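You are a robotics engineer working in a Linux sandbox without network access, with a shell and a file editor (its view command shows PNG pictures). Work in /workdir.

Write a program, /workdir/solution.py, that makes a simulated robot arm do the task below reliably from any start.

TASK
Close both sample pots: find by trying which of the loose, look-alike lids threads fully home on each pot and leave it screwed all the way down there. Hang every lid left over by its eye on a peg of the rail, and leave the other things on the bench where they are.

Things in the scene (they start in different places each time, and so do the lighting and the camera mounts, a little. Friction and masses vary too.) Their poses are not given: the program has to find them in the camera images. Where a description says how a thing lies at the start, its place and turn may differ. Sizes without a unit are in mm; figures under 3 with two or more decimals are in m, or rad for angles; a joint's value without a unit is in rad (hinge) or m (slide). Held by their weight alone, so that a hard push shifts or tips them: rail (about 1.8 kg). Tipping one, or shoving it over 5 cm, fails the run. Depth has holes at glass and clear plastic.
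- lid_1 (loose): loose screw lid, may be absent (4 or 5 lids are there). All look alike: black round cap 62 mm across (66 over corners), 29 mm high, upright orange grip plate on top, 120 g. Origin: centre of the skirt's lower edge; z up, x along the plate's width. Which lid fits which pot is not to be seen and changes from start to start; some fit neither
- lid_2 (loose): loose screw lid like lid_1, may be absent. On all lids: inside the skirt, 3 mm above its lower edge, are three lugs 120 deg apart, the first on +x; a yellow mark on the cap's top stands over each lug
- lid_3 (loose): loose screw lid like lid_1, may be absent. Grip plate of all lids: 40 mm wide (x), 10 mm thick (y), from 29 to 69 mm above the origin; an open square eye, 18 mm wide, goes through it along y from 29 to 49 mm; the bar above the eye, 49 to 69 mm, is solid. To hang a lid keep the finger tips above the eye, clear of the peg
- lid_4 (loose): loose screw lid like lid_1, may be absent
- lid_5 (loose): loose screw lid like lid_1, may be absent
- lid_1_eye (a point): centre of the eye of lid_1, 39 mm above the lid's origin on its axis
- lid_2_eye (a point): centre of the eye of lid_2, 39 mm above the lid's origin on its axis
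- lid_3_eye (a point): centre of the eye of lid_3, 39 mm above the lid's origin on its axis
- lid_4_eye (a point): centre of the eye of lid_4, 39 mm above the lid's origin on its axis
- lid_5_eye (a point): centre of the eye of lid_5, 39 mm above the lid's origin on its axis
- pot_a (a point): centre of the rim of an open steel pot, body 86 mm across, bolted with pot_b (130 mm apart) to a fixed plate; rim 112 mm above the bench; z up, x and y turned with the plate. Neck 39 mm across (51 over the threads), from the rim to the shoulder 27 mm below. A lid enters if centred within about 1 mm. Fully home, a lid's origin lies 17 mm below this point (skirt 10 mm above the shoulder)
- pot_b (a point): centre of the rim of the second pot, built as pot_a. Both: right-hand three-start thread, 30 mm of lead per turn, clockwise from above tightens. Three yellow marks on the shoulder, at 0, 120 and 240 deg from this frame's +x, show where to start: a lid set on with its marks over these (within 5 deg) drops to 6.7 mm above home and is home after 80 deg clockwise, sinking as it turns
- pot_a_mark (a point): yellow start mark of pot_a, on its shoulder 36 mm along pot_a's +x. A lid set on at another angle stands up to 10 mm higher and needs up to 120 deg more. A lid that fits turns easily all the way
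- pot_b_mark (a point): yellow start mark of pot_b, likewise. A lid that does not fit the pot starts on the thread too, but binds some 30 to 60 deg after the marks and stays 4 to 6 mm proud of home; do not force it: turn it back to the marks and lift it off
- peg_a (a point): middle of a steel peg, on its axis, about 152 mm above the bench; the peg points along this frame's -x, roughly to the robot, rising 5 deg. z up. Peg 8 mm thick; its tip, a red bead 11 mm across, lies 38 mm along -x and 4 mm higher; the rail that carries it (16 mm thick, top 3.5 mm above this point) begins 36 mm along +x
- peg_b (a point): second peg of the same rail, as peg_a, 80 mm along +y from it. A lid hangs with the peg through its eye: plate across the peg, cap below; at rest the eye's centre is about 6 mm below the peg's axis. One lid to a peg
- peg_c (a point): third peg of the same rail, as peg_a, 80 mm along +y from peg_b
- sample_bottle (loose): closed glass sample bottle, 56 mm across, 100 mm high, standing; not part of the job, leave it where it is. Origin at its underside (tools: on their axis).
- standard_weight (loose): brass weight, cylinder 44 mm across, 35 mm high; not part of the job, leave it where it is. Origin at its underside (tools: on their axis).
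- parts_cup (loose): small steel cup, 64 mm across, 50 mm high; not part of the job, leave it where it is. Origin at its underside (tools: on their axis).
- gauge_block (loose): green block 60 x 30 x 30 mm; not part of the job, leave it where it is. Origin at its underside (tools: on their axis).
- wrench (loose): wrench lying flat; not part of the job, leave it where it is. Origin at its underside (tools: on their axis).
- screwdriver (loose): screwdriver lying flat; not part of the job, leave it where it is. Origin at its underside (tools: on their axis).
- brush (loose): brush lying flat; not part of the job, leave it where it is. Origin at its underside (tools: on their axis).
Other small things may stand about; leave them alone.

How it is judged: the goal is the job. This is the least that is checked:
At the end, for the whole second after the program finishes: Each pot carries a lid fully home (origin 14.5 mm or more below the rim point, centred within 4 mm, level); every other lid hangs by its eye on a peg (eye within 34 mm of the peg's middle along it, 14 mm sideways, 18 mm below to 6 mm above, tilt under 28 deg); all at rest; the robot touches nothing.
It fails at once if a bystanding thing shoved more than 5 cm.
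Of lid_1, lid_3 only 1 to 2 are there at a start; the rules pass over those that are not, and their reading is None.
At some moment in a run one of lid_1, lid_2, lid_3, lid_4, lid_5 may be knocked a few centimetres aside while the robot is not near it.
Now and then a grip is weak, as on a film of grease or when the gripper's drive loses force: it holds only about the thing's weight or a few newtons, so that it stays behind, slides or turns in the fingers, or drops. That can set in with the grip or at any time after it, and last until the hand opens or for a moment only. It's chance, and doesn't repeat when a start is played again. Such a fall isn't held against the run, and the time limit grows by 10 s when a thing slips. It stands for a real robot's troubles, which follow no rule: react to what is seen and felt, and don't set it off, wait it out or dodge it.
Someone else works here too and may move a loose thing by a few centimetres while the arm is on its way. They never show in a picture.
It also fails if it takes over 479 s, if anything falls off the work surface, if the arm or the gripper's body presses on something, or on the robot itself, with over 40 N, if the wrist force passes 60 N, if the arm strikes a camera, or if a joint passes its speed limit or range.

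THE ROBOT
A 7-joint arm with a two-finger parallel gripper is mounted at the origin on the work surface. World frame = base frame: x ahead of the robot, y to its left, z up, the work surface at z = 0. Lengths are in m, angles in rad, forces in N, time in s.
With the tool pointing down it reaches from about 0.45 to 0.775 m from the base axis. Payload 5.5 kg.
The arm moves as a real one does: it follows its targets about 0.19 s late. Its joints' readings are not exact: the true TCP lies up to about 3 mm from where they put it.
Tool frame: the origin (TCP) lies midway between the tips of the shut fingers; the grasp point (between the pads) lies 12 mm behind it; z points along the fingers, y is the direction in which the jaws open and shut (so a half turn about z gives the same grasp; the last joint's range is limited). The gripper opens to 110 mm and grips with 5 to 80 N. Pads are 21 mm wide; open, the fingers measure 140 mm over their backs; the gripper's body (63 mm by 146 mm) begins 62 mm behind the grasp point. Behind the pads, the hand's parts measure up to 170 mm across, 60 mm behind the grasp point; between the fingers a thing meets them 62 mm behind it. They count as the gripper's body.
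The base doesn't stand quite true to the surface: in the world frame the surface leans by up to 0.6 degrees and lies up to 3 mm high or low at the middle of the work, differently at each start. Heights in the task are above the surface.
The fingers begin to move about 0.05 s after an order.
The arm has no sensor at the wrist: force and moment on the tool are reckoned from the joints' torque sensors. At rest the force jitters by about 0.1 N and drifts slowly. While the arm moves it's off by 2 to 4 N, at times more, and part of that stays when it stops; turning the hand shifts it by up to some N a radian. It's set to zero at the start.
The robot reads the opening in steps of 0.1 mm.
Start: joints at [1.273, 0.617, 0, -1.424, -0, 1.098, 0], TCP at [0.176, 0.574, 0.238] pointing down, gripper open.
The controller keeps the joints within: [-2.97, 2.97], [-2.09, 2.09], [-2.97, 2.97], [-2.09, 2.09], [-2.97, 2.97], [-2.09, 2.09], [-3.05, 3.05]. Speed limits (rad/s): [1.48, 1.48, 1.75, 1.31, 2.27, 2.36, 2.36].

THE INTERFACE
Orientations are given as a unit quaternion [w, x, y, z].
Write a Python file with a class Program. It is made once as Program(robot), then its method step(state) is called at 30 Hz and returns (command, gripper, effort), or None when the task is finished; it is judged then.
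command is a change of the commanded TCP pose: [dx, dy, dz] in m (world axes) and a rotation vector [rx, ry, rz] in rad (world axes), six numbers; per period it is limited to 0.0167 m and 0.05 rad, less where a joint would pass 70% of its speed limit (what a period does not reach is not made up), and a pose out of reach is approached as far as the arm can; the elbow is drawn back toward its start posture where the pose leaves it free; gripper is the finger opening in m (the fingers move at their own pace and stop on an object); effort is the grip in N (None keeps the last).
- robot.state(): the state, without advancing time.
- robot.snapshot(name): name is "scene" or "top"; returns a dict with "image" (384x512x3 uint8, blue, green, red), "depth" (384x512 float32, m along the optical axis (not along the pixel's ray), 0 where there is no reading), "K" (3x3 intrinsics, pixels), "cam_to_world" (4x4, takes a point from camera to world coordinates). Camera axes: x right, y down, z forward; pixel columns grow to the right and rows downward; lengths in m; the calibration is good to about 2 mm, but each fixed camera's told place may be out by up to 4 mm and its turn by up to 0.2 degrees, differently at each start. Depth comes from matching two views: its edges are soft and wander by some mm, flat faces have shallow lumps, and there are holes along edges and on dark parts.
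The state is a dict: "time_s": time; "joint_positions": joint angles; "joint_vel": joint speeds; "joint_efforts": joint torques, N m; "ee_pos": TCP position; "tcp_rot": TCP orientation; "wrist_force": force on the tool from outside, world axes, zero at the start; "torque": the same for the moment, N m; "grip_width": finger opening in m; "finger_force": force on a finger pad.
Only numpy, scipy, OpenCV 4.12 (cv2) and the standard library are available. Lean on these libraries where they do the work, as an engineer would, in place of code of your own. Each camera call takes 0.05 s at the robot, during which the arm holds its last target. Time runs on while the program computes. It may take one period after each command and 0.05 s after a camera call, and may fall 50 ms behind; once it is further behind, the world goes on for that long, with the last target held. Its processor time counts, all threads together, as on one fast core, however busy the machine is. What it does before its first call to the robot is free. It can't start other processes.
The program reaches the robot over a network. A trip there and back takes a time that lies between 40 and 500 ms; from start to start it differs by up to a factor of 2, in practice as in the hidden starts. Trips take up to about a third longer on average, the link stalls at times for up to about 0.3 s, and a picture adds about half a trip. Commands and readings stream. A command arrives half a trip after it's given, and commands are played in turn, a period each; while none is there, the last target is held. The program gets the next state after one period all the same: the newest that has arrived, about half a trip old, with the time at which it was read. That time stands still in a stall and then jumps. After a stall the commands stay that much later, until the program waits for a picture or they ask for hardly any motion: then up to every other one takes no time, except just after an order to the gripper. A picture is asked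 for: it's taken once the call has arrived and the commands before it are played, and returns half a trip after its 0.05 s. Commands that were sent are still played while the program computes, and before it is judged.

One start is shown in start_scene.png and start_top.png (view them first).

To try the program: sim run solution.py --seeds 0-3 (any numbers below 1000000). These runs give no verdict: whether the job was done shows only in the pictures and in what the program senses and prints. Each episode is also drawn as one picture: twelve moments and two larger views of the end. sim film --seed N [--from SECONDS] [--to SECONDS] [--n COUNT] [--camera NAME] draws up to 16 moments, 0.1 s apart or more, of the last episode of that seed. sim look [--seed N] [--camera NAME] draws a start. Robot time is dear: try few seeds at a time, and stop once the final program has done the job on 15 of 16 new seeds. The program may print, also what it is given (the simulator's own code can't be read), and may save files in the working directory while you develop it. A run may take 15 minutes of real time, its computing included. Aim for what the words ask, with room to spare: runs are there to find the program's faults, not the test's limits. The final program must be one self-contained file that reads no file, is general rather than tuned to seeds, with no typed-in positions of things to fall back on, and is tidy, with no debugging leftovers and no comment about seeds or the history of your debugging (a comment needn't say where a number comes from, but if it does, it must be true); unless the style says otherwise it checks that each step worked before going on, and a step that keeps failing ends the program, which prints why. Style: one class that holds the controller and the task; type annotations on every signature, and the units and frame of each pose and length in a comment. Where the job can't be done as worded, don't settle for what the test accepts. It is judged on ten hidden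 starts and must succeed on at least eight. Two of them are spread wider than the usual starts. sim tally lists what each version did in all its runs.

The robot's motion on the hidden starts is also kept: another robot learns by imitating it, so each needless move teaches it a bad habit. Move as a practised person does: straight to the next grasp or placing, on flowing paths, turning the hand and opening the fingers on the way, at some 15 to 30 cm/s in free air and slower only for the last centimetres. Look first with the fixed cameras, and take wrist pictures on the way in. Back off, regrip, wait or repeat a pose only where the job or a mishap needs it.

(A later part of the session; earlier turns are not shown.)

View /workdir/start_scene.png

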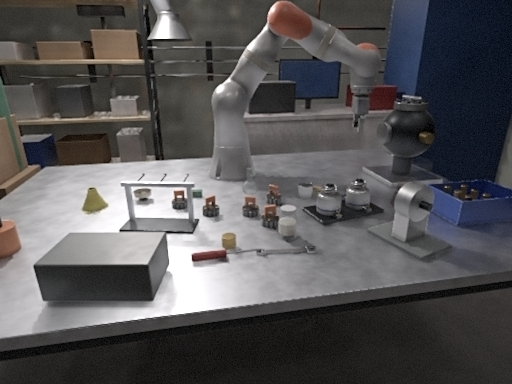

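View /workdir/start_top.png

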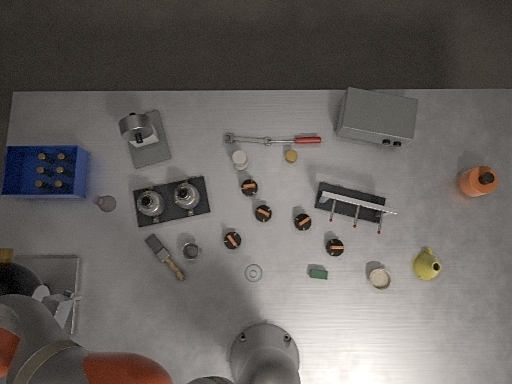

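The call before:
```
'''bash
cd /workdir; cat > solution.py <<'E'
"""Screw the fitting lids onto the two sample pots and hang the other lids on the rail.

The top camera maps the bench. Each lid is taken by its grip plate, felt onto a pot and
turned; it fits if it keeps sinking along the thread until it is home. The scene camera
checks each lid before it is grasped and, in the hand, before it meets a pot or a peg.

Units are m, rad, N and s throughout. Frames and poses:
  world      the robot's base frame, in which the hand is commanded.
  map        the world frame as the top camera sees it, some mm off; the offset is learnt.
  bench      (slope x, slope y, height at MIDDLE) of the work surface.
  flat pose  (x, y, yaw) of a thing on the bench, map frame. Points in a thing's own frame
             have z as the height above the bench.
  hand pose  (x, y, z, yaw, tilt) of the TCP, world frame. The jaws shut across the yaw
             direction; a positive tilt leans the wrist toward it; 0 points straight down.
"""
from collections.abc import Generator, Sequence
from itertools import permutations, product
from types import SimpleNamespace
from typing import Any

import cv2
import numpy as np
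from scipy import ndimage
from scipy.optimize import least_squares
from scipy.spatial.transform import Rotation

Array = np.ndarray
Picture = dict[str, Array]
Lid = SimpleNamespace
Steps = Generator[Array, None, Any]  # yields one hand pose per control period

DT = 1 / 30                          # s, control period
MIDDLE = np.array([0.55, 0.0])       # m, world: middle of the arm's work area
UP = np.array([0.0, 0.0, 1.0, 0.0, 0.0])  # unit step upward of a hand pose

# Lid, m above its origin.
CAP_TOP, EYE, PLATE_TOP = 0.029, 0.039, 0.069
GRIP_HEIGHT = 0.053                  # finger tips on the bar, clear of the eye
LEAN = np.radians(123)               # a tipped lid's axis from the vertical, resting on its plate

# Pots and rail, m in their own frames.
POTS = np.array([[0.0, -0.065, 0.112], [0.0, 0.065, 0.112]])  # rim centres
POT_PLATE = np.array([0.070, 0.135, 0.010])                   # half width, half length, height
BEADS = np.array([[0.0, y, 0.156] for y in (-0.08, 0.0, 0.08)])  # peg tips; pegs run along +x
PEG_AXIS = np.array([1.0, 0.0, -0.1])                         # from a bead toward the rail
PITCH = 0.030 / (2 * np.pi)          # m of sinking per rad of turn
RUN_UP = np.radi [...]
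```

        self.steps = self.run()
        self.state: dict[str, Any] = {}
        self.target = np.zeros(5)                 # commanded hand pose
        self.target_turn = Rotation.identity()    # commanded orientation, tool to world
        self.opening, self.effort = 0.11, CARRY_GRIP  # m, N
        self.bench = np.zeros(3)
        self.pots, self.rail = np.zeros(3), np.zeros(3)  # flat poses
        self.clutter = np.zeros((0, 3))           # m, map: points on the other things
        self.lids: list[Lid] = []
        self.held: Lid | None = None
        self.scene_shift = np.zeros(2)            # pixels, scene picture less the map's image in it
        self.seat_error = 0.0                     # m, felt less expected height of a set-on lid
        self.seat_known = False
        self.grip_error = 0.0                     # m by which the held lid hangs low
        # Kalman filter: world less map at MIDDLE (x, y in m), the map's scale and turn errors,
        # and how far (m) the held lid's axis lies from the TCP along the hand's yaw direction.
        self.errors = np.zeros(5)
        self.covariance = np.diag([0.0035, 0.0035, 0.004, 0.003, 0.0]) ** 2

    def step(self, state: dict[str, Any]) -> tuple[Array, float, float] | None:
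        """One control period: the change of the commanded pose, the opening and the grip."""
        first, self.state = not self.state, state
        if first:
            self.adopt_measured_pose()
        pose = next(self.steps, None)
        if pose is None:
            return None
        turn = orientation(pose)
        command = np.r_[pose[:3] - self.target[:3], (turn * self.target_turn.inv()).as_rotvec()]
        self.target, self.target_turn = pose.copy(), turn
        return command, self.opening, self.effort

    def say(self, text: str) -> None:
        print(f"{self.state['time_s']:6.1f} s  {text}")

    # ------------------------------------------------------------ the task

    def run(self) -> Steps:
        """Deal with one lid after the other, and recover when a step fails."""
        try:
            self.survey()
            mishaps = 0
            while True:
                try:
                    loose = [lid for lid in self.lids if not lid.done]
                    if loose:
                        yield from self.deal_with(min(loose, key=self.urgency))
                    elif (yield from self.confirm()):
                        self.say("done: both pots are closed and the other lids hang on the rail")
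                        return
                except RuntimeError as mishap:
                    self.say(f"mishap: {mishap}")
                    mishaps += 1
                    if mishaps > MAX_MISHAPS:
                        raise LookupError(f"steps keep failing, the last: {mishap}") from mishap
        except LookupError as reason:
            self.say(f"giving up: {reason}")

    def urgency(self, lid: Lid) -> tuple[bool, float]:
        """Sort key: a lid in the hand or left on a pot comes first, then the nearest."""
        return not (lid is self.held or lid.pot is not None or lid.lost), np.linalg.norm(lid.pose[:2] - self.target[:2])

    def open_pots(self) -> list[int]:
        return [k for k in range(len(POTS)) if not any(lid.done and lid.pot == k for lid in self.lids)]

    def deal_with(self, lid: Lid) -> Steps:
        """Take a lid, try it on the open pots, and hang it up if it fits none."""
        if lid is self.held:
            yield from self.set_down(lid)
        if lid.lost:
            yield from self.search(lid)
            return
        rise = yield from (self.take(lid) if lid.pot is None else self.take_from_pot(lid))
        checked = False
        for pot in self.open_pots():
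            if pot in lid.misfits:
                continue
            yield from self.bring_to_pot(lid, pot, rise, checked)
            yield from self.seat(lid, pot)
            if (yield from self.screw(lid, pot)):
                self.say(f"pot {pot} is closed")
                yield from self.leave(lid)
                return
            self.say(f"the lid does not fit pot {pot}")
            lid.misfits.add(pot)
            rise, checked = (yield from self.unscrew(lid)), True
        if sum(not other.done for other in self.lids) <= len(self.open_pots()):
            lid.misfits.clear()
            raise RuntimeError("a lid that is needed for a pot seemed not to fit")
        yield from self.hang(lid, rise)
        self.say(f"the lid hangs on peg {lid.peg}")
        yield from self.leave(lid)

    def confirm(self) -> Steps:
        """Withdraw and check that every lid is where it belongs; True if so."""
        yield from self.follow(np.array([self.target, self.target + 0.06 * UP]))
        yield from self.wait(1.0)
        scene = self.robot.snapshot("scene")
        for lid in self.lids:
            plate = [place(self.bench, lid.pose, part + [0, 0, lid.level]) for part in PLATE_PARTS]
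            if plate_shift(scene, [plate], self.scene_shift, 4)[1] < 0.5:
                yield from self.stand_aside(lid.pose)
                self.look()
                break
        if all(lid.done for lid in self.lids) and self.open_pots():
            raise LookupError("no lid is left for the open pot")
        return all(lid.done for lid in self.lids)

    # ------------------------------------------------------------ seeing

    def survey(self) -> None:
        """First look: the bench, the pots, the rail and the lids."""
        top, scene = self.robot.snapshot("top"), self.robot.snapshot("scene")
        _, height, bench = relief(top)
        # Depth gives the slope well, but its scale error is larger than the bench's own offset.
        self.bench = (bench + relief(scene)[2]) / 2 * [1, 1, 0.25]
        self.pots = find_pots(top, self.bench, height)
        rail = find_rail(top, self.bench)
        if rail is None:
            raise LookupError("the rail is not to be seen")
        self.rail = rail
        self.look(top, scene)
        if not self.lids:
            raise LookupError("no lid is to be seen")
        shifts = [bead_shift(scene, place(self.bench, self.rail, BEADS))]
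        for lid in self.lids:
            shift, match = plate_shift(scene, [[place(self.bench, lid.pose, p) for p in PLATE_PARTS]], shifts[0], 3)
            if match > 0.88:
                shifts += [shift] * 2
        self.scene_shift = np.mean(shifts, axis=0)
        self.say(f"{len(self.lids)} lids found")

    def look(self, top: Picture | None = None, scene: Picture | None = None) -> None:
        """Bring the map up to date wherever the arm leaves the top camera a view."""
        top = top or self.robot.snapshot("top")
        points, height, _ = relief(top)
        arm = ndimage.binary_opening(height > 0.21)
        hidden = ndimage.distance_transform_edt(~arm) < 8

        def in_view(spots: Array) -> Array:
            return sample(hidden.astype(np.uint8), project(top, spots), 0) == 0

        if in_view(place(self.bench, self.rail, BEADS)).all():
            rail = find_rail(top, self.bench)
            if rail is not None and 0.002 < np.linalg.norm(rail[:2] - self.rail[:2]) < 0.06:
                self.rail = rail
        blobs = plate_blobs(top, hidden)
        missing = []
        for lid in self.lids:
            plate = place(self.bench, lid.pose, PLATE + [0, 0, lid.level])
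            was = project(top, plate.mean(axis=0)) if lid.pixel is None else lid.pixel
            tolerance = 7 if lid.done else 0.8
            same = [i for i, blob in enumerate(blobs) if np.linalg.norm(blob.mean(axis=0) - was) < tolerance]
            if same and not lid.lost:
                blobs.pop(same[0])
            elif lid.lost or in_view(place(self.bench, lid.pose, rings(0.04, [lid.level + 0.05]))).all():
                missing.append(lid)
        found = [lid for blob in blobs if (lid := self.recognise(top, blob))
                 and in_view(place(self.bench, lid.pose, rings(0.035, [lid.level + CAP_TOP]))).all()]
        for lid in missing:
            lid.lost, lid.done, lid.pot, lid.peg = True, False, None, None
        for new in found:
            self.file(new, [lid for lid in self.lids if lid.lost])
        fresh = [lid for lid in self.lids if not (lid.done or lid.lost) and lid.patch is None]
        if fresh:
            scene = scene or self.robot.snapshot("scene")
            for lid in fresh:
                self.remember(scene, lid)

        tall = points[ndimage.binary_opening((height > 0.014) & ~hidden, np.ones((2, 2)))]
        tall = tall[(tall[:, 0] > 0.2) & (np.hypot(tall[:, 0], tall[:, 1]) < 0.95)]
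        known = np.all(np.abs(own_frame(self.pots, tall)) < POT_PLATE[:2] + 0.005, axis=1)
        known |= np.all(np.abs(own_frame(self.rail, tall) - [0.065, 0]) < [0.09, 0.14], axis=1)
        for spot in [lid.pose for lid in self.lids] + [self.target]:
            known |= np.linalg.norm(tall[:, :2] - spot[:2], axis=1) < 0.047
        columns = np.vstack([tall[~known] * [1, 1, share] for share in (1.0, 0.65, 0.3)])
        columns = np.unique(np.round(columns[columns[:, 2] > 0.008] / 0.01), axis=0) * 0.01
        self.clutter = np.vstack([self.clutter[~in_view(self.clutter)], columns])

    def recognise(self, top: Picture, blob: Array) -> Lid | None:
        """The lid that an orange patch belongs to, standing on the bench or a pot, or hanging."""
        pixel = blob.mean(axis=0)
        spot = locate(top, self.bench, pixel, 0.06)
        if spot[0] < 0.15 or not 0.33 < np.linalg.norm(spot) < 0.86:
            return None
        level, pot = 0.0, None
        on_pots = own_frame(self.pots, locate(top, self.bench, pixel, POTS[0, 2] + 0.05))
        for k in self.open_pots():
            if np.linalg.norm(on_pots - POTS[k, :2]) < 0.015:
                level, pot = POTS[k, 2] - SEAT_DEPTH, k
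        if pot is None and (np.all(np.abs(own_frame(self.pots, spot)) < POT_PLATE[:2])
                            or np.all(np.abs(own_frame(self.rail, spot) - [0.098, 0]) < [0.05, 0.124])):
            level = POT_PLATE[2]
        grey = top["image"].mean(axis=2)
        cap, around = (sample(grey, project(top, place(self.bench, np.r_[spot, 0], rings(radius, [0.06]))))
                       for radius in (0.022, 0.06))
        if np.percentile(cap, 25) > 0.65 * np.percentile(around, 75):
            return None
        pose, unexplained, colours = upright_lid(top, self.bench, blob, level)
        if unexplained > 0.6 or np.ptp(colours[1]) > 0.6 * np.ptp(colours[-1]):
            return None
        # pose: flat pose; level: m above the bench; pixel and patch: its looks in the two cameras.
        return Lid(pose=pose, level=level, pot=pot, peg=None, pixel=pixel, patch=None,
                   misfits=set(), done=False, lost=False)

    def file(self, new: Lid, lost: list[Lid]) -> None:
        """Enter a sighting: as a known lid that has moved, or else as a new one."""
        def distance(lid: Lid) -> float:
            return float(np.linalg.norm(lid.pose[:2] - new.pose[:2]))

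        nearby = [lid for lid in self.lids if not lid.done and distance(lid) < 0.055]
        known = min(nearby or lost, key=distance, default=None)
        if known is None:
            self.lids.append(new)
        else:
            if distance(known) > 0.004:
                self.say(f"a lid has moved by {distance(known) * 1e3:.0f} mm")
            vars(known).update(vars(new), misfits=known.misfits)

    def remember(self, scene: Picture, lid: Lid) -> None:
        """Keep the look of a lid's plate in the scene camera, leaving out the other lids' plates."""
        corner, size = window(scene, place(self.bench, lid.pose, PLATE + [0, 0, lid.level]), 3)
        others = [place(self.bench, other.pose, PLATE * [1.4, 3, 1] + [0, 0, other.level + dz])
                  for other in self.lids if other is not lid for dz in (-0.01, 0.01)]
        own = draw(scene, [others], corner, size, 0.8)[..., 0] > 0.9
        lid.patch = corner, size, own, cut(tint(scene), corner, size)[own]

    def has_moved(self, lid: Lid) -> bool:
        """Whether the lid's plate has left its place in the scene camera (False if it never showed)."""
        if lid.patch is None or np.sum(lid.patch[3] > 0.12) < 10:
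            return False
        corner, size, own, before = lid.patch
        now = cut(tint(self.robot.snapshot("scene")), corner, size)[own]
        return np.corrcoef(before, now)[0, 1] < 0.85

    def sight_held_lid(self, scene: Picture, shift: Array) -> Array | None:
        """How far (m) the held lid shows from where it should be: (sideways, upward), or None.

        `shift` is the scene camera's offset (pixels) from the map at this place. What is seen
        sideways goes into the estimate of the errors.
        """
        hand = self.measured_pose()
        axis = hand[:2] + self.errors[4] * heading(hand[3])
        axis = axis - self.offset_terms(axis) @ self.errors
        level = hand[2] - GRIP_HEIGHT - bench_height(self.bench, axis)
        pose = np.r_[axis + level * self.bench[:2], hand[3]]
        camera = scene["cam_to_world"][:3, 3]
        side = np.sign(own_frame(pose, camera)[1])
        finger = box((-0.0105, 0.0105), sorted((side * 0.005, side * 0.018)), (GRIP_HEIGHT, 0.09))
        layers = [[place(self.bench, pose, part + [0, 0, level]) for part in parts] for parts in (PLATE_PARTS, [finger])]
        seen, match = plate_shift(scene, layers, shift, 6)
        if match < 0.6:
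            return None
        eye = place(self.bench, pose, [0, 0, level + EYE])
        sideways = np.r_[heading(azimuth(eye - camera) - np.pi / 2), 0]
        rates = np.column_stack([project(scene, eye + 1e-3 * d) - project(scene, eye) for d in (sideways, UP[:3])])
        error = np.linalg.solve(rates, seen - shift) * 1e-3
        if abs(error[0]) < 0.012:
            self.learn(hand, axis + error[0] * sideways[:2], sideways[None, :2], 0.0015)
        return error

    def stand_aside(self, spot: Array, angle: float = 0.75) -> Steps:
        """Swing the arm out of the top camera's view of a spot (m, map) by an angle about the base."""
        here = azimuth(self.target)
        if abs(here - azimuth(spot)) < angle:
            options = [a for a in (azimuth(spot) - angle, azimuth(spot) + angle) if abs(a) < 1.25]
            there = min(options, key=lambda a: abs(a - here))
            yield from self.travel(np.r_[0.53 * heading(there), 0.24, self.target[3] + there - here, 0], 0.02)
        yield from self.wait(0.3)

    def search(self, lid: Lid) -> Steps:
        """Look for a lid that is not where it was: there first, then over the whole bench."""
        yield from self.stand_aside(lid.pose)
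        self.look()
        for side in sorted((-1.2, 1.2), key=lambda a: abs(a - azimuth(self.target))):
            if lid.lost:
                yield from self.travel(np.r_[0.53 * heading(side), 0.24, side, 0], 0.02)
                yield from self.wait(0.3)
                self.look()
        if lid.lost:
            raise LookupError("a lid is nowhere to be seen")

    # ------------------------------------------------------------ map and world

    @staticmethod
    def offset_terms(spot: Array) -> Array:
        """The matrix (2 x 5) that turns the estimated errors into world less map (m) at a spot."""
        x, y = spot[:2] - MIDDLE
        return np.array([[1, 0, x, -y, 0], [0, 1, y, x, 0]])

    def aim_terms(self, spot: Array, yaw: float) -> Array:
        """The same for the TCP less the spot, with the held lid's axis on the spot."""
        return self.offset_terms(spot) - np.outer(heading(yaw), np.eye(5)[4])

    def aim(self, point: Array, yaw: float) -> Array:
        """The hand pose that puts the held lid's origin at a map point (m)."""
        xy = point[:2] + self.aim_terms(point, yaw) @ self.errors - GRIP_HEIGHT * self.bench[:2]
        return np.r_[xy, point[2] + GRIP_HEIGHT + self.grip_error, yaw, 0]

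    def learn(self, hand: Array, spot: Array, directions: Array, spread: float) -> None:
        """Kalman update: at this hand pose the lid's axis was on a map spot, to `spread` (m)."""
        terms = directions @ self.aim_terms(spot, hand[3])
        surprise = directions @ (hand[:2] - spot[:2]) - terms @ self.errors
        gain = self.covariance @ terms.T @ np.linalg.inv(terms @ self.covariance @ terms.T + spread**2 * np.eye(len(terms)))
        self.errors = self.errors + gain @ surprise
        self.covariance = self.covariance - gain @ terms @ self.covariance

    def note_grip(self, lid: Lid, spread: float) -> None:
        """The jaws centre a lid across its plate; along it the map's error there stays in the grip."""
        carry_over = np.eye(5)
        carry_over[4] = heading(self.target[3]) @ self.offset_terms(lid.pose)
        self.covariance = carry_over @ self.covariance @ carry_over.T + np.diag([0, 0, 0, 0, spread**2])
        self.errors[4], self.grip_error, self.held = 0.0, 0.0, lid

    def obstacles(self, skip: Lid | None = None) -> Array:
        """Points (m, world) on everything the hand has to keep clear of."""
        lids = [place(self.bench, lid.pose, LID_POINTS + [0, 0, lid.level])
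                for lid in self.lids if lid is not skip and lid is not self.held]
        points = np.vstack([self.clutter, place(self.bench, self.pots, POT_POINTS),
                            place(self.bench, self.rail, RAIL_POINTS), *lids])
        return points + [*self.errors[:2], 0]

    # ------------------------------------------------------------ moving

    def measured_pose(self) -> Array:
        """The hand pose last read, with its yaw unwrapped by the joints."""
        joints = self.state["joint_positions"]
        tool = Rotation.from_quat(self.state["tcp_rot"], scalar_first=True).as_matrix()
        yaw = azimuth(tool[:, 1]) - np.pi / 2
        rough = joints[0] - joints[6]
        tilt = np.arctan2(-tool[:2, 2] @ heading(yaw), -tool[2, 2])
        return np.r_[self.state["ee_pos"], rough + wrap(yaw - rough), tilt]

    def adopt_measured_pose(self) -> None:
        self.target = self.measured_pose()
        self.target_turn = Rotation.from_quat(self.state["tcp_rot"], scalar_first=True)

    def wrench(self) -> Array:
        """Force (N) and moment about the TCP (N m) on the tool, world axes."""
        force = np.asarray(self.state["wrist_force"])
        return np.r_[force, self.state["torque"] - np.cross(SENSOR_LEVER, force)]

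    def wait(self, seconds: float) -> Steps:
        for _ in range(round(seconds / DT)):
            yield self.target

    def settle(self) -> Steps:
        """Wait in free air until the arm has arrived; returns the wrench it reads there."""
        readings = []
        for tick in range(round(2.5 / DT)):
            self.check_hold()
            if np.linalg.norm((self.measured_pose() - self.target) * METRIC) < 0.0004:
                readings.append(self.wrench())
                if len(readings) == 3:
                    return np.mean(readings, axis=0)
            yield self.target
        self.adopt_measured_pose()
        raise RuntimeError("the arm did not reach its target")

    def check_hold(self) -> None:
        """Notice when the fingers have shut on nothing."""
        if self.held is not None and self.state["grip_width"] < 0.006:
            lid, self.held, self.opening = self.held, None, 0.05
            lid.lost, lid.pose, lid.level, lid.pot = True, np.r_[self.state["ee_pos"][:2], 0], 0.0, None
            raise RuntimeError("the lid is not in the hand")

    def follow(self, path: Array, speed: float = SPEED, zones: tuple[float, float] = (0.0, 0.0),
               limit: float = 28.0) -> Steps:
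        """Move along a path of hand poses; go back along it if the force passes the limit (N)."""
        poses = timed(path, speed, *zones)
        for i, pose in enumerate(poses):
            self.check_hold()
            if np.linalg.norm(self.state["wrist_force"]) > limit and i > 0:
                touched = np.linalg.norm(poses[:i, :3] - self.state["ee_pos"], axis=1).argmin()
                yield from poses[max(0, touched - 8):i][::-1]
                raise RuntimeError("the hand ran into something")
            yield pose

    def plan(self, start: Array, goal: Array, skip: Lid | None = None) -> Array:
        """The lowest flowing arch between two hand poses that keeps clear of everything."""
        obstacles = self.obstacles(skip)
        load = None if self.held is None else GRIP_HEIGHT + self.grip_error + 0.008
        at_ends = clearance(np.array([start, goal]), obstacles, self.opening, load)
        chord = goal[:2] - start[:2]
        middle = (start[:2] + goal[:2]) / 2
        inner = min(0.49, np.linalg.norm(start[:2]), np.linalg.norm(goal[:2])) + min(0.02, 0.1 * np.linalg.norm(chord))
        bulge = middle * max(0.0, inner / np.linalg.norm(middle) - 1)  # round the base, not across it
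        styles = [(lift, radius, early) for lift in np.arange(0.015, 0.2, 0.02)
                  for radius, early in ((0.25, True), (0.07, True), (0.025, False))]
        for lift, radius, early in sorted(styles, key=lambda s: s[0] + 0.001 / s[1]):
            corners = np.array([start, start, goal, goal])
            corners[1:3, 2] = max(start[2], goal[2]) + lift
            if early:
                run = np.cumsum(np.linalg.norm(np.diff(corners[:, :3], axis=0), axis=1))
                corners[1:, 3:] = start[3:] + np.outer(run / run[-1], goal[3:] - start[3:])
            path = resample(rounded(corners, radius), 0.002)
            share = (path[:, :2] - start[:2]) @ chord / (chord @ chord + 1e-9)
            path[:, :2] += np.outer(np.sin(np.pi * share) ** 2, bulge)
            probes = resample(path, 0.015)
            from_ends = np.linalg.norm(probes[:, None, :3] - [start[:3], goal[:3]], axis=2)
            wanted = np.minimum((at_ends + 0.2 * from_ends - 0.004).min(axis=1), 0.02)
            if np.all(clearance(probes, obstacles, self.opening, load) >= wanted):
                return path
        raise RuntimeError("there is no clear path")

    def travel(self, goal: Array, rise: float, drop: float = 0.0, skip: Lid | None = None) -> Steps:
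        """Rise straight by `rise` (m), cross to above the goal pose, and come straight down `drop` (m)."""
        arch = self.plan(self.target + rise * UP, goal + drop * UP, skip)
        yield from self.follow(np.vstack([self.target, arch, goal]), zones=(min(rise, 0.012), min(drop, 0.008)))

    def nearest_yaw(self, spot: Array, yaw: float, period: float, turn: float = 0.0) -> float:
        """The yaw, modulo the period, least turned from now that leaves the wrist `turn` clockwise."""
        options = self.target[3] + wrap(yaw - self.target[3], period) + period * np.arange(-3, 4)
        wrist = azimuth(spot) - options
        options = options[(wrist > -JOINT_RANGE[6]) & (wrist + turn < JOINT_RANGE[6])]
        return float(options[np.abs(options - self.target[3]).argmin()])

    # ------------------------------------------------------------ taking and leaving lids

    def over(self, lid: Lid, height: float, yaw: float) -> Array:
        """The hand pose with the TCP on a lid's axis, `height` (m) above its origin."""
        point = place(self.bench, lid.pose, [0, 0, lid.level + height])
        return np.r_[point[:2] + self.offset_terms(point) @ self.errors, point[2], yaw, 0]

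    def plate_grasp(self, lid: Lid, margin: float) -> tuple[Array, float] | None:
        """A clear grasp of the plate from above, as hand pose and opening (m), if there is one.

        The hand may stand somewhat askew to the plate: the shutting jaws turn the lid square.
        """
        obstacles = self.obstacles(lid)
        for skew, opening in product(np.radians([0, 12, -12, 24, -24]), (0.07, 0.045)):
            grasp = self.over(lid, GRIP_HEIGHT, self.nearest_yaw(lid.pose, lid.pose[2] + skew, np.pi))
            descent = grasp + np.outer(np.linspace(0, 0.1, 6), UP)
            if reachable(descent).all() and clearance(descent, obstacles, opening).min() > margin:
                return grasp, opening
        return None

    def take(self, lid: Lid) -> Steps:
        """Grasp a lid on the bench by its plate; returns how far (m) to lift it straight up."""
        spread = 0.0007
        if self.plate_grasp(lid, 0.01) is None:
            yield from self.pull_out(lid)
            spread = 0.002
        grasp, self.opening = self.plate_grasp(lid, 0.0)  if self.plate_grasp(lid, 0.01) is None else self.plate_grasp(lid, 0.01)
        yield from self.travel(grasp + 0.04 * UP, 0.022, 0.01)
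        if self.has_moved(lid):
            lid.lost = True
            raise RuntimeError("the lid has been moved")
        yield from self.follow(np.array([self.target, grasp]), 0.12, (0.0, 0.02))
        yield from self.shut()
        self.note_grip(lid, spread + 0.004 * abs(wrap(lid.pose[2] - grasp[3], np.pi)))
        lid.half_turn = np.pi * round((lid.pose[2] - grasp[3]) / np.pi)  # lid's yaw less the hand's
        return 0.015

    def shut(self) -> Steps:
        yield from self.wait(0.25)
        self.opening, self.effort = 0.0, CARRY_GRIP
        yield from self.wait(0.3)

    def release(self, opening: float = 0.035) -> Steps:
        self.held, self.opening = None, opening
        yield from self.wait(0.2)

    def pull_out(self, lid: Lid) -> Steps:
        """Slide a lid out of a tight place, holding it by the cap with the hand leaning away."""
        raise LookupError("a lid stands where the hand cannot reach it")

    def set_down(self, lid: Lid) -> Steps:
        """Stand a badly held lid on the bench where it came from, to be looked at and taken afresh."""
        spot = place(self.bench, lid.home, [0, 0, 0.005])
        self.effort = CARRY_GRIP
        yield from self.travel(self.aim(spot, self.target[3]), 0.0, 0.03)
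        yield from self.wait(0.25)
        lid.pose, lid.level, lid.lost = lid.home, 0.0, True
        yield from self.release(0.05)

    def leave(self, lid: Lid) -> Steps:
        """Let go of a lid that is in its place, and look for changes while the fingers open."""
        lid.done, lid.pixel = True, None
        yield from self.release()
        if not all(other.done for other in self.lids):
            self.look()

    # ------------------------------------------------------------ at the pots

    def rim(self, pot: int, above: float) -> Array:
        """The map point (m) this far above the centre of a pot's rim."""
        return place(self.bench, self.pots, POTS[pot] + [0, 0, above + self.seat_error])

    def bring_to_pot(self, lid: Lid, pot: int, rise: float, checked: bool) -> Steps:
        """Carry the lid to just above a pot, marks over marks, checking it in the hand if need be."""
        yaw = self.nearest_yaw(self.rim(pot, 0), self.pots[2] + RUN_UP - lid.half_turn, 2 * np.pi / 3, FULL_TURN)
        entry = 0.0 if self.seat_known else 0.0015
        if checked:
            yield from self.travel(self.aim(self.rim(pot, entry), yaw), rise, 0.012)
            return
        yield from self.travel(self.aim(self.rim(pot, 0.02), yaw), rise)
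        yield from self.wait(0.25)
        self.check_hold()
        error = self.sight_held_lid(self.robot.snapshot("scene"), self.scene_shift)
        if error is not None and (abs(error[0]) > 0.012 or abs(error[1]) > 0.007):
            self.grip_error = -error[1]
            raise RuntimeError("the lid sits badly in the hand")
        yield from self.follow(np.array([self.target, self.aim(self.rim(pot, entry), yaw)]), 0.08, (0.0, 0.006))

    def give_way(self, hand: Array, load: Array) -> Array:
        """Where (x, y in m, world) the hand should be so as not to press the lid against the neck."""
        push = np.array([-load[4], load[3]])  # N m, pointing to where the lid wants to go
        size = np.linalg.norm(push) + 1e-9
        return hand[:2] + push / size * 0.003 * max(0.0, size - 0.08 - 0.015 * max(load[2], 0))

    @staticmethod
    def press(hand: Array, force: float, wanted: float) -> float:
        """The commanded z (m, world) that turns the felt upward force (N) into the wanted one."""
        return hand[2] + force / LID_STIFFNESS - wanted / PRESS_STIFFNESS

    def seat(self, lid: Lid, pot: int) -> Steps:
        """Feel the lid over the neck and down onto the threads.

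        The command never runs far ahead of the pose last read, which bounds the force however
        slow the link is. A lid that lands off centre is borne on the side where the pot's axis
        is, so it is slid that way.
        """
        self.effort = FIRM_GRIP
        zero = yield from self.settle()
        rim_z = self.aim(self.rim(pot, 0), 0)[2]
        start, load, borne = self.target.copy(), np.zeros(6), 0
        for tick in range(round(16 / DT)):
            self.check_hold()
            hand, pose = self.measured_pose(), self.target.copy()
            load += 0.5 * (self.wrench() - zero - load)
            depth = rim_z - hand[2] - load[2] / LID_STIFFNESS
            borne = borne + 1 if load[2] > 4 else 0
            push = np.array([-load[4], load[3]])
            even = np.linalg.norm(push) < 0.05 + 0.025 * load[2]
            if borne > 2 and (depth > SEAT_DEPTH - 0.001 or depth > SEAT_DEPTH - 0.003 and even):
                break
            if depth > SEAT_DEPTH + 0.005:
                yield from self.lose_on_pot(lid, pot, "the lid slid in the fingers")
            floor = self.press(hand, load[2], 11.0) if borne else hand[2] - 0.0018
            pose[2] = max(pose[2] - 0.005 * DT, floor)
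            support = push - 0.05 * load[:2]
            if borne > 4 and depth < SEAT_DEPTH - 0.003 and np.linalg.norm(support) > 0.008 * load[2]:
                goal = hand[:2] + 0.0016 * support / np.linalg.norm(support)
            else:
                goal = self.give_way(hand, load)
                goal = pose[:2] if np.allclose(goal, hand[:2]) else goal
            pose[:2] += (goal - pose[:2]) * min(1.0, 0.005 * DT / (np.linalg.norm(goal - pose[:2]) + 1e-9))
            if np.linalg.norm(pose[:2] - start[:2]) > 0.018:
                break
            yield pose
        if not (borne > 2 and depth > SEAT_DEPTH - 0.003):
            yield from self.follow(np.array([self.target, np.r_[self.target[:2], rim_z + 0.02, start[3:]]]), 0.05, limit=50)
            raise RuntimeError("the lid does not go onto the pot")
        self.learn(hand, self.rim(pot, 0.04), np.eye(2), 0.001)
        self.seat_error += (SEAT_DEPTH - depth) * (0.3 if self.seat_known else 1.0)
        self.seat_known = True
        lid.seat, lid.zero = np.r_[hand[:2], rim_z - depth, start[3:]], zero  # hand pose and wrench

    def screw(self, lid: Lid, pot: int) -> Steps:
        """Turn the lid clockwise while it sinks; if it gets home, nip it up and return True."""
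        load, least_lag, travel = np.zeros(6), 0.0, HOME_DEPTH - SEAT_DEPTH
        for tick in range(round(12 / DT)):
            self.check_hold()
            hand, pose = self.measured_pose(), self.target.copy()
            load += 0.5 * (self.wrench() - lid.zero - load)
            turned = lid.seat[3] - hand[3]
            sunk = lid.seat[2] - hand[2] - load[2] / LID_STIFFNESS
            lag = PITCH * turned - sunk  # m by which the lid stands above the thread's line
            least_lag = min(least_lag, lag)
            tight = self.state["grip_width"] > 0.0105  # the plate prises the jaws apart
            home = sunk > travel - 0.0022 and PITCH * turned > travel - 0.001
            if lag < -0.0025 or self.state["finger_force"] < 8:
                yield from self.lose_on_pot(lid, pot, "the lid slipped while it was turned")
            if home and (tight or turned > FULL_TURN - 0.02):
                lid.pose = np.r_[self.rim(pot, 0)[:2], hand[3]]
                lid.pot, lid.level = pot, POTS[pot, 2] - HOME_DEPTH
                return True
            if sunk < travel - 0.0022 and (tight or lag - least_lag > 0.0012):
                return False
            if home:
                self.effort = CARRY_GRIP
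            pose[3] = max(pose[3] - 0.55 * DT, hand[3] - 0.35, lid.seat[3] - FULL_TURN)
            ahead = PITCH * (hand[3] - pose[3]) * np.clip((22 - load[2]) / 10, 0, 1)
            pose[2] = max(self.press(hand, load[2], 6.0) - min(ahead, max(travel - sunk, 0)), pose[2] - 0.005 * DT)
            pose[:2] -= self.errors[4] * (heading(pose[3]) - heading(self.target[3]))
            pose[:2] += (self.give_way(hand, load) - hand[:2]) * 1.5 * DT
            yield pose
        yield from self.lose_on_pot(lid, pot, "the lid neither sinks nor binds")

    def unscrew(self, lid: Lid) -> Steps:
        """Turn the lid back to where it was set on; returns how far (m) to lift it straight up."""
        eased = self.target + 0.15 * (lid.seat - self.target)
        eased[2] = max(self.measured_pose()[2], eased[2]) + 0.001
        yield from self.follow(np.array([self.target, eased, lid.seat + 0.0008 * UP]), 0.2, limit=50)
        yield from self.wait(0.15)
        self.effort = CARRY_GRIP
        return SEAT_DEPTH + 0.012

    def lose_on_pot(self, lid: Lid, pot: int, reason: str) -> Steps:
        """Let go of a lid that has slipped on a pot, so that it is taken afresh."""
        lid.pose, lid.level, lid.lost = np.r_[self.rim(pot, 0)[:2], self.target[3]], POTS[pot, 2] - SEAT_DEPTH, True
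        yield from self.release(0.05)
        raise RuntimeError(reason)

    def take_from_pot(self, lid: Lid) -> Steps:
        """Grasp a lid that was left on a pot and turn it back; returns the straight lift (m)."""
        turned = (self.pots[2] + RUN_UP - lid.pose[2] + 0.25) % (2 * np.pi / 3) - 0.25
        lid.pose[:2] = place(self.bench, self.pots, POTS[lid.pot] * [1, 1, 0])[:2]
        lid.level = POTS[lid.pot, 2] + self.seat_error - min(SEAT_DEPTH + PITCH * turned / 2, HOME_DEPTH)
        yaw = self.nearest_yaw(lid.pose, lid.pose[2] + turned, np.pi, turned) - turned
        self.opening = 0.05
        yield from self.travel(self.over(lid, GRIP_HEIGHT, yaw), 0.022, 0.03)
        yield from self.shut()
        self.note_grip(lid, 0.001)
        lid.half_turn, lid.pot = np.pi * round((lid.pose[2] - yaw) / np.pi), None
        lid.seat = self.target + [0, 0, PITCH * turned, turned, 0]
        return (yield from self.unscrew(lid))

    # ------------------------------------------------------------ at the rail

    def on_peg(self, peg: int, along: float, yaw: float) -> Array:
        """The hand pose with the lid's eye on a peg's axis, `along` (m) past the bead."""
        return self.aim(place(self.bench, self.rail, BEADS[peg] + along * PEG_AXIS - [0, 0, EYE]), yaw)

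    def hang(self, lid: Lid, rise: float) -> Steps:
        """Thread the lid's eye onto the free peg farthest from the other lids."""
        yaw = self.nearest_yaw(self.rail, self.rail[2] + np.pi / 2, np.pi)
        free = [k for k in range(len(BEADS)) if not any(other.peg == k for other in self.lids)]
        if not free:
            raise LookupError("no peg is free")
        peg = free[0]
        yield from self.travel(self.on_peg(peg, -0.052, yaw), rise)
        for nudge in ((0, 0), (0, 0.004), (0, -0.004), (0.004, 0), (-0.004, 0)):  # m sideways, upward
            yield from self.wait(0.25)
            self.check_hold()
            scene = self.robot.snapshot("scene")
            error = self.sight_held_lid(scene, bead_shift(scene, place(self.bench, self.rail, BEADS)))
            if error is not None:
                self.grip_error = -np.sign(error[1]) * max(0.0, abs(error[1]) - 0.002)
                if abs(error[0]) > 0.012 or not -0.005 < self.grip_error < 0.009:
                    raise RuntimeError("the lid sits badly in the hand")
            nudge = np.r_[nudge[0] * heading(yaw), nudge[1], 0, 0]
            before, past, rest = (self.on_peg(peg, along, yaw) + nudge for along in (-0.016, 0.004, 0.032))
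            yield from self.follow(rounded([self.target, self.on_peg(peg, -0.04, yaw) + nudge, before], 0.01), 0.1)
            if (yield from self.thread(before, past)):
                yield from self.follow(np.array([self.target, rest - 0.003 * UP]), 0.07)
                yield from self.wait(0.25)
                lid.peg, lid.level = peg, BEADS[peg, 2] - 0.009 - EYE
                lid.pose = np.r_[place(self.bench, self.rail, BEADS[peg] * [1, 1, 0] + [0.032, 0, 0])[:2], yaw]
                return
            self.say("the eye missed the peg")
            yield from self.follow(np.array([self.target, self.on_peg(peg, -0.052, yaw)]), 0.1)
        raise RuntimeError("the lid does not go onto the peg")

    def thread(self, before: Array, past: Array) -> Steps:
        """Creep from one hand pose to the other over the bead; False if the plate strikes it."""
        length = np.linalg.norm(past - before)
        direction, sent, zero, struck = (past - before) / length, 0.0, self.wrench(), 0
        for tick in range(round(8 / DT)):
            self.check_hold()
            reached = (self.measured_pose() - before)[:3] @ direction[:3]
            if reached < 0.001:
                zero += 0.4 * (self.wrench() - zero)
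            struck = struck + 1 if (zero - self.wrench())[:3] @ direction[:3] > 3.5 else 0
            if struck > 3:
                return False
            if reached > length - 0.003:
                return True
            sent = max(sent, min(sent + 0.025 * DT, reached + 0.009))
            yield before + sent * direction
        return False
E
python3 - <<'E'
import re
s=open('/workdir/solution.py').read()
s=s.replace("""        grasp, self.opening = self.plate_grasp(lid, 0.0)  if self.plate_grasp(lid, 0.01) is None else self.plate_grasp(lid, 0.01)
""","""        grasp, self.opening = self.plate_grasp(lid, 0.01)
        lid.home = lid.pose
""")
open('/workdir/solution.py','w').write(s)
E
cat > t3.py <<'E'
from u import load
import solution as S,numpy as np,time,sys
np.set_printoptions(precision=1,suppress=True,linewidth=170)
class Rob:
    def __init__(s,d): s.d=d
    def snapshot(s,n): return s.d[n][0]
def mk(i):
    d=load(i);p=S.Program(Rob(d));p.state=d['st'];p.adopt_measured_pose();p.survey();return p
if __name__=='__main__':
  o=S.upright_lid
  def ul(*a):
    r=o(*a);print('    fit',r[0]*[1e3,1e3,57.3],round(r[1],2),r[2][1],r[2][-1]);return r
  S.upright_lid=ul
  for i in range(12):
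    t=time.time();p=mk(i);print(i,round(time.time()-t,2),p.pots*[1e3,1e3,57.3],p.rail*[1e3,1e3,57.3],p.scene_shift,len(p.clutter),len(p.obstacles()))
    for l in p.lids:
        g=p.plate_grasp(l,.01);t=time.time()
        if g: p.opening=g[1];pa=p.plan(p.target,g[0]+.05*S.UP);T=S.timed(pa,.28,0,0)
        print('  ',l.pose*[1e3,1e3,57.3],g and (round(S.wrap(g[0][3]-l.pose[2],np.pi)*57.3),g[1],round(pa[:,2].max(),3),len(T)/30,round(time.time()-t,2)),(l.patch[3]>.12).sum())
E
python3 t3.py
```

```text
    fit [ 735.  -145.3   86.7] 0.57 [109.  112.7 126.7] [ 48.7  51.2 112.8]
    fit [549.1 -56.1 175.7] 0.3 [24.7 31.6 39.5] [ 87.3 106.4 141.1]
    fit [548.2  78.4 148.4] 0.31 [25.3 31.9 39.5] [ 93.3 114.4 150.8]
    fit [440.2 -33.4  55.4] 0.27 [19.7 26.1 33.9] [ 94.2 114.  148.7]
    fit [430.9 168.5 229. ] 0.36 [24.1 30.2 37.7] [ 88.6 106.  138.3]
    fit [342.5 309.2 238.8] 0.73 [104.  110.8 118.7] [ 70.1  88.2 108.2]
   0.0 s  5 lids found
0 1.22 [543.  327.  -11.2] [ 492.3 -318.     1.8] [-0.6 -2.9] 4339 5411
   [ 735.  -145.3   86.7] (0, 0.07, np.float64(0.253), 3.966666666666667, 0.02) 103
   [549.1 -56.1 175.7] (0, 0.07, np.float64(0.253), 3.533333333333333, 0.02) 34
   [548.2  78.4 148.4] (0, 0.07, np.float64(0.253), 3.1, 0.01) 71
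   [440.2 -33.4  55.4] (0, 0.07, np.float64(0.253), 3.1, 0.01) 70
   [430.9 168.5 229. ] (0, 0.07, np.float64(0.253), 2.433333333333333, 0.01) 84
    fit [ 747.  -114.   284.8] 0.68 [ 92.5  97.8 119.7] [ 56.4  60.3 136.9]
    fit [ 556.1  122.8 -140.3] 0.36 [25.1 31.9 39.1] [ 78.2  95.5 129.5]
    fit [ 506.  -185.9   67.7] 0.26 [26.9 33.6 40.6] [ 90.2 109.1 146.9]
    fit [470.8 -27.5 243.2] 0.27 [26.1 33.3 40.1] [ 80.8  96.9 129.4]
    fit [ 415.8 -142.9  303.2] 0.25 [30.5 37.6 44.8] [ 93.5 111.5 147. ]
   0.0 s  4 lids found
1 0.76 [499.1 353.2  15.6] [ 499.  -258.3  -19. ] [-2.3  0.7] 3868 4876
   [ 556.1  122.8 -140.3] (0, 0.07, np.float64(0.253), 2.8333333333333335, 0.01) 21
   [ 506.  -185.9   67.7] None 25
   [470.8 -27.5 243.2] (0, 0.07, np.float64(0.253), 3.1666666666666665, 0.01) 84
   [ 415.8 -142.9  303.2] (0, 0.07, np.float64(0.253), 3.566666666666667, 0.01) 58
    fit [631.4  40.2 108.3] 0.33 [26.4 32.1 40.2] [ 94.6 116.1 155.1]
    fit [ 634.7 -191.   127.7] 0.42 [24.5 30.2 38.4] [ 88.9 108.8 145.2]
    fit [ 502.5 -129.8   56.4] 0.37 [25.1 31.2 39.8] [ 89.6 111.2 150.3]
    fit [482.8 -21.6 163.6] 0.29 [21.6 28.  36.9] [ 94.3 113.1 149.2]
   0.0 s  4 lids found
2 0.65 [497.6 352.6  -9. ] [ 415.6 -373.6    4.6] [0.7 0.2] 4349 5357
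   [631.4  40.2 108.3] (0, 0.07, np.float64(0.253), 3.2333333333333334, 0.02) 45
   [ 634.7 -191.   127.7] (0, 0.07, np.float64(0.253), 4.0, 0.03) 189
   [ 502.5 -129.8   56.4] (0, 0.07, np.float64(0.253), 3.6, 0.02) 168
   [482.8 -21.6 163.6] (0, 0.07, np.float64(0.253), 3.4, 0.01) 54
    fit [ 784.  -161.7  105.7] 0.82 [ 83.7  86.7 106.4] [ 35.9  38.5 104.8]
    fit [682.2  80.3 291.3] 0.29 [30.4 37.  45.3] [103.1 126.3 168.8]
    fit [667.6 -69.1 172.7] 0.62 [ 79.4  97.5 109.1] [ 70.9 109.7 133.9]
    fit [570.6 -81.7  33.6] 0.3 [29.5 35.9 44.4] [ 92.4 113.6 153.9]
    fit [ 565.3 -257.9 -138.1] 0.43 [33.5 39.4 46.9] [ 73.3  94.2 133.1]
    fit [ 474.1  118.  -169.2] 0.36 [31.5 38.1 46.3] [101.1 120.4 157.9]
    fit [ 459.3 -126.4   40. ] 0.29 [28.8 35.7 43.7] [ 93.3 114.2 153.4]
   0.0 s  5 lids found
3 1.31 [556.7 285.2   5.3] [ 585.6 -260.4  -14.8] [0.9 1. ] 3175 4247
   [682.2  80.3 291.3] (0, 0.07, np.float64(0.253), 3.2666666666666666, 0.01) 223
   [570.6 -81.7  33.6] (0, 0.07, np.float64(0.253), 3.533333333333333, 0.01) 146
   [ 565.3 -257.9 -138.1] None 158
   [ 474.1  118.  -169.2] (0, 0.07, np.float64(0.253), 2.8, 0.01) 107
   [ 459.3 -126.4   40. ] (0, 0.07, np.float64(0.253), 3.566666666666667, 0.01) 148
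    fit [ 668.5 -102.8   45.9] 0.36 [44.1 51.6 64.3] [104.1 127.8 180.6]
    fit [ 686.  -235.6  310.4] 0.55 [ 99.9 122.2 140.2] [ 98.9 129.2 150.8]
    fit [517.8 -69.   62.6] 0.26 [37.7 45.3 57.1] [113.1 135.  182.2]
    fit [475.2  20.4 284.9] 0.28 [35.  42.7 55.1] [118.3 140.5 189.9]
    fit [ 442.4 -245.4  323.1] 0.35 [44.  51.3 64.8] [117.5 140.9 192.4]
   0.0 s  4 lids found
4 1.09 [502.8 380.3  -9.3] [ 463.7 -282.7    5.1] [-1.4 -3.2] 3399 4407
   [ 668.5 -102.8   45.9] (0, 0.07, np.float64(0.253), 3.7333333333333334, 0.01) 75
   [517.8 -69.   62.6] (0, 0.07, np.float64(0.253), 3.3666666666666667, 0.01) 64
   [475.2  20.4 284.9] (0, 0.07, np.float64(0.253), 3.033333333333333, 0.01) 79
   [ 442.4 -245.4  323.1] None 32
    fit [550.6  95.2  94.1] 0.33 [31.9 37.9 46.1] [ 98.9 117.9 161.8]
    fit [472.   20.4 338.2] 0.3 [28.2 34.  43.2] [ 97.4 115.6 157. ]
    fit [ 457.3  120.6 -149.7] 0.3 [29.8 35.5 44.4] [106.8 122.7 163.5]
    fit [ 447.  -123.3  329.7] 0.33 [26.4 31.8 40.5] [ 87.3 104.6 145.5]
    fit [227.6 288.6  65. ] 0.66 [100.  104.8 108.5] [55.3 70.4 84.3]
   0.0 s  4 lids found
5 0.93 [464.3 361.1  -3.5] [ 430.8 -416.7  -11.7] [-1.1 -0.8] 3207 4215
   [550.6  95.2  94.1] (0, 0.07, np.float64(0.253), 2.9, 0.01) 71
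   [472.   20.4 338.2] (0, 0.07, np.float64(0.253), 3.2, 0.01) 63
   [ 457.3  120.6 -149.7] (0, 0.07, np.float64(0.253), 2.6666666666666665, 0.01) 55
   [ 447.  -123.3  329.7] (0, 0.07, np.float64(0.253), 3.7666666666666666, 0.01) 128
    fit [ 622.8  -80.3 -179.4] 0.29 [51.7 59.  68. ] [109.2 129.5 167.7]
    fit [ 522.5 -142.3  239.7] 0.3 [54.6 61.5 70.5] [111.2 131.7 169.5]
    fit [468.4  -6.1 261.8] 0.23 [44.5 51.  58.9] [102.7 119.7 151.2]
    fit [ 395.6 -226.3   55. ] 0.28 [58.4 65.5 73.8] [117.8 137.1 173.6]
   0.0 s  4 lids found
6 0.6 [586.1 228.2  -0.7] [ 616.9 -199.9  -21.5] [-0.2 -1. ] 3474 4482
   [ 622.8  -80.3 -179.4] None 14
   [ 522.5 -142.3  239.7] (0, 0.07, np.float64(0.253), 3.6666666666666665, 0.01) 1
   [468.4  -6.1 261.8] (0, 0.07, np.float64(0.253), 3.066666666666667, 0.01) 45
   [ 395.6 -226.3   55. ] (0, 0.07, np.float64(0.253), 3.8666666666666667, 0.01) 24
    fit [ 708.7 -134.4  164. ] 0.64 [103.9 123.5 134.7] [ 88.8 138.5 166.2]
    fit [ 644.9   16.  -159. ] 0.34 [41.1 47.1 54.3] [106.8 126.4 163.9]
    fit [550.9  68.3 348.5] 0.28 [34.8 40.9 47.6] [ 99.8 119.9 155.4]
    fit [ 498.6 -186.1   28.5] 0.31 [31.3 37.6 44.6] [ 93.8 116.3 154.9]
    fit [464.1   2.  321.2] 0.27 [28.5 34.5 41.4] [100.9 120.6 154.9]
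   0.0 s  4 lids found
7 0.98 [516.8 339.6  -4.9] [ 533.3 -299.3    5.6] [ 1.1 -1.4] 3780 4788
   [ 644.9   16.  -159. ] (0, 0.07, np.float64(0.253), 3.3666666666666667, 0.01) 135
   [550.9  68.3 348.5] (0, 0.07, np.float64(0.253), 3.1666666666666665, 0.01) 66
   [ 498.6 -186.1   28.5] None 0
   [464.1   2.  321.2] (0, 0.07, np.float64(0.253), 3.1666666666666665, 0.01) 103
    fit [ 802.6 -134.5  271.8] 0.73 [ 92.5  97.  109.7] [27.6 29.7 75.6]
    fit [ 741.8 -111.9  304.1] 0.6 [ 79.3  93.9 101.7] [50.8 78.5 95.7]
    fit [651.8 -67.3  46.3] 0.33 [22.5 27.8 33.1] [ 67.8  85.  114.9]
    fit [ 539.8 -106.8  281.3] 0.31 [16.8 21.9 27.8] [ 72.3  90.1 121.5]
    fit [482.4 -33.8 246.6] 0.26 [15.3 21.3 27.5] [ 71.1  88.6 118.6]
    fit [436.4  76.1 142.5] 0.26 [12.4 17.2 23.3] [ 71.7  87.3 115.7]
   0.0 s  4 lids found
8 1.0 [638.6 209.8  10.9] [ 507.1 -369.7  -15.9] [0.7 0.4] 4072 5080
   [651.8 -67.3  46.3] (0, 0.07, np.float64(0.253), 3.566666666666667, 0.02) 102
   [ 539.8 -106.8  281.3] (0, 0.07, np.float64(0.253), 3.566666666666667, 0.01) 90
   [482.4 -33.8 246.6] (0, 0.07, np.float64(0.253), 3.2, 0.01) 98
   [436.4  76.1 142.5] (0, 0.07, np.float64(0.253), 2.8666666666666667, 0.01) 57
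    fit [ 773.2 -133.5  282.7] 0.84 [ 97.3 102.1 123.7] [ 52.5  55.7 124.5]
    fit [ 587.4  -74.4 -170.8] 0.35 [27.5 35.3 46.2] [ 93.3 115.7 160. ]
    fit [579.7  41.4 141.2] 0.38 [28.5 36.6 47.2] [101.3 124.7 168.6]
    fit [484.4 -72.5 327.4] 0.33 [28.5 36.7 48.1] [ 97.2 120.  163.6]
    fit [464.2  81.8 116.7] 0.28 [30.1 38.4 49. ] [110.7 134.2 178.3]
    fit [338.1 313.8 244.7] 0.72 [128.6 138.8 150.6] [ 78.5  99.7 123.8]
   0.0 s  4 lids found
9 0.8 [577.9 264.2  10.8] [ 563.  -212.3  -14.3] [-0.1 -2. ] 3490 4498
   [ 587.4  -74.4 -170.8] None 67
   [579.7  41.4 141.2] (0, 0.07, np.float64(0.253), 3.2333333333333334, 0.01) 107
   [484.4 -72.5 327.4] (0, 0.07, np.float64(0.253), 3.5, 0.01) 56
   [464.2  81.8 116.7] (0, 0.07, np.float64(0.253), 2.8333333333333335, 0.01) 85
    fit [ 658.8 -159.1 -155.2] 0.38 [28.2 33.4 40.4] [ 73.5  90.7 127.9]
    fit [604.6  61.5 145.6] 0.31 [32.5 37.4 43.8] [ 82.1  97.3 129.4]
    fit [449.2 -29.7 304.1] 0.25 [30.  33.5 38.7] [67.2 76.4 99.4]
    fit [429.9 147.6 320. ] 0.24 [31.4 35.1 40.4] [ 67.6  78.4 103.7]
    fit [ 415.4 -198.1  239. ] 0.23 [30.  33.6 38.8] [ 68.9  79.2 104.5]
   0.0 s  5 lids found
10 0.81 [504.1 345.4  -7.2] [ 496.7 -348.3  -18.8] [ 1. -1.] 3683 4755
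   [ 658.8 -159.1 -155.2] (0, 0.07, np.float64(0.253), 3.9, 0.02) 128
   [604.6  61.5 145.6] (0, 0.07, np.float64(0.253), 3.2333333333333334, 0.01) 11
   [449.2 -29.7 304.1] (0, 0.07, np.float64(0.253), 3.1666666666666665, 0.01) 83
   [429.9 147.6 320. ] (0, 0.07, np.float64(0.253), 2.6333333333333333, 0.01) 39
   [ 415.4 -198.1  239. ] (0, 0.07, np.float64(0.253), 3.7666666666666666, 0.01) 96
    fit [ 777.3 -172.4  289.2] 0.64 [107.6 113.7 139. ] [47.5 52.1 97.5]
    fit [561.8 103.1  38.6] 0.33 [35.3 44.  54.2] [ 99.7 120.3 164.3]
    fit [545.5 -67.2 280.5] 0.36 [31.8 40.3 50.4] [105.5 126.3 170.6]
    fit [ 519.4 -207.9   21.6] 0.35 [41.1 50.2 59.9] [101.2 125.2 175.4]
    fit [474.4  10.   35.9] 0.29 [31.8 40.6 50.2] [101.6 123.  166.2]
    fit [ 432.4 -140.7  135.8] 0.29 [30.3 39.5 49.5] [109.6 131.5 178.7]
   0.0 s  5 lids found
11 0.96 [486.3 318.9 -10.4] [ 409.6 -392.4   -3.8] [-0.6  0.2] 3101 4173
   [561.8 103.1  38.6] (0, 0.07, np.float64(0.253), 2.933333333333333, 0.01) 137
   [545.5 -67.2 280.5] (0, 0.07, np.float64(0.253), 3.433333333333333, 0.01) 124
   [ 519.4 -207.9   21.6] (12, 0.07, np.float64(0.253), 3.933333333333333, 0.01) 68
   [474.4  10.   35.9] (0, 0.07, np.float64(0.253), 3.066666666666667, 0.01) 108
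   [ 432.4 -140.7  135.8] (0, 0.07, np.float64(0.253), 3.6333333333333333, 0.01) 104
```

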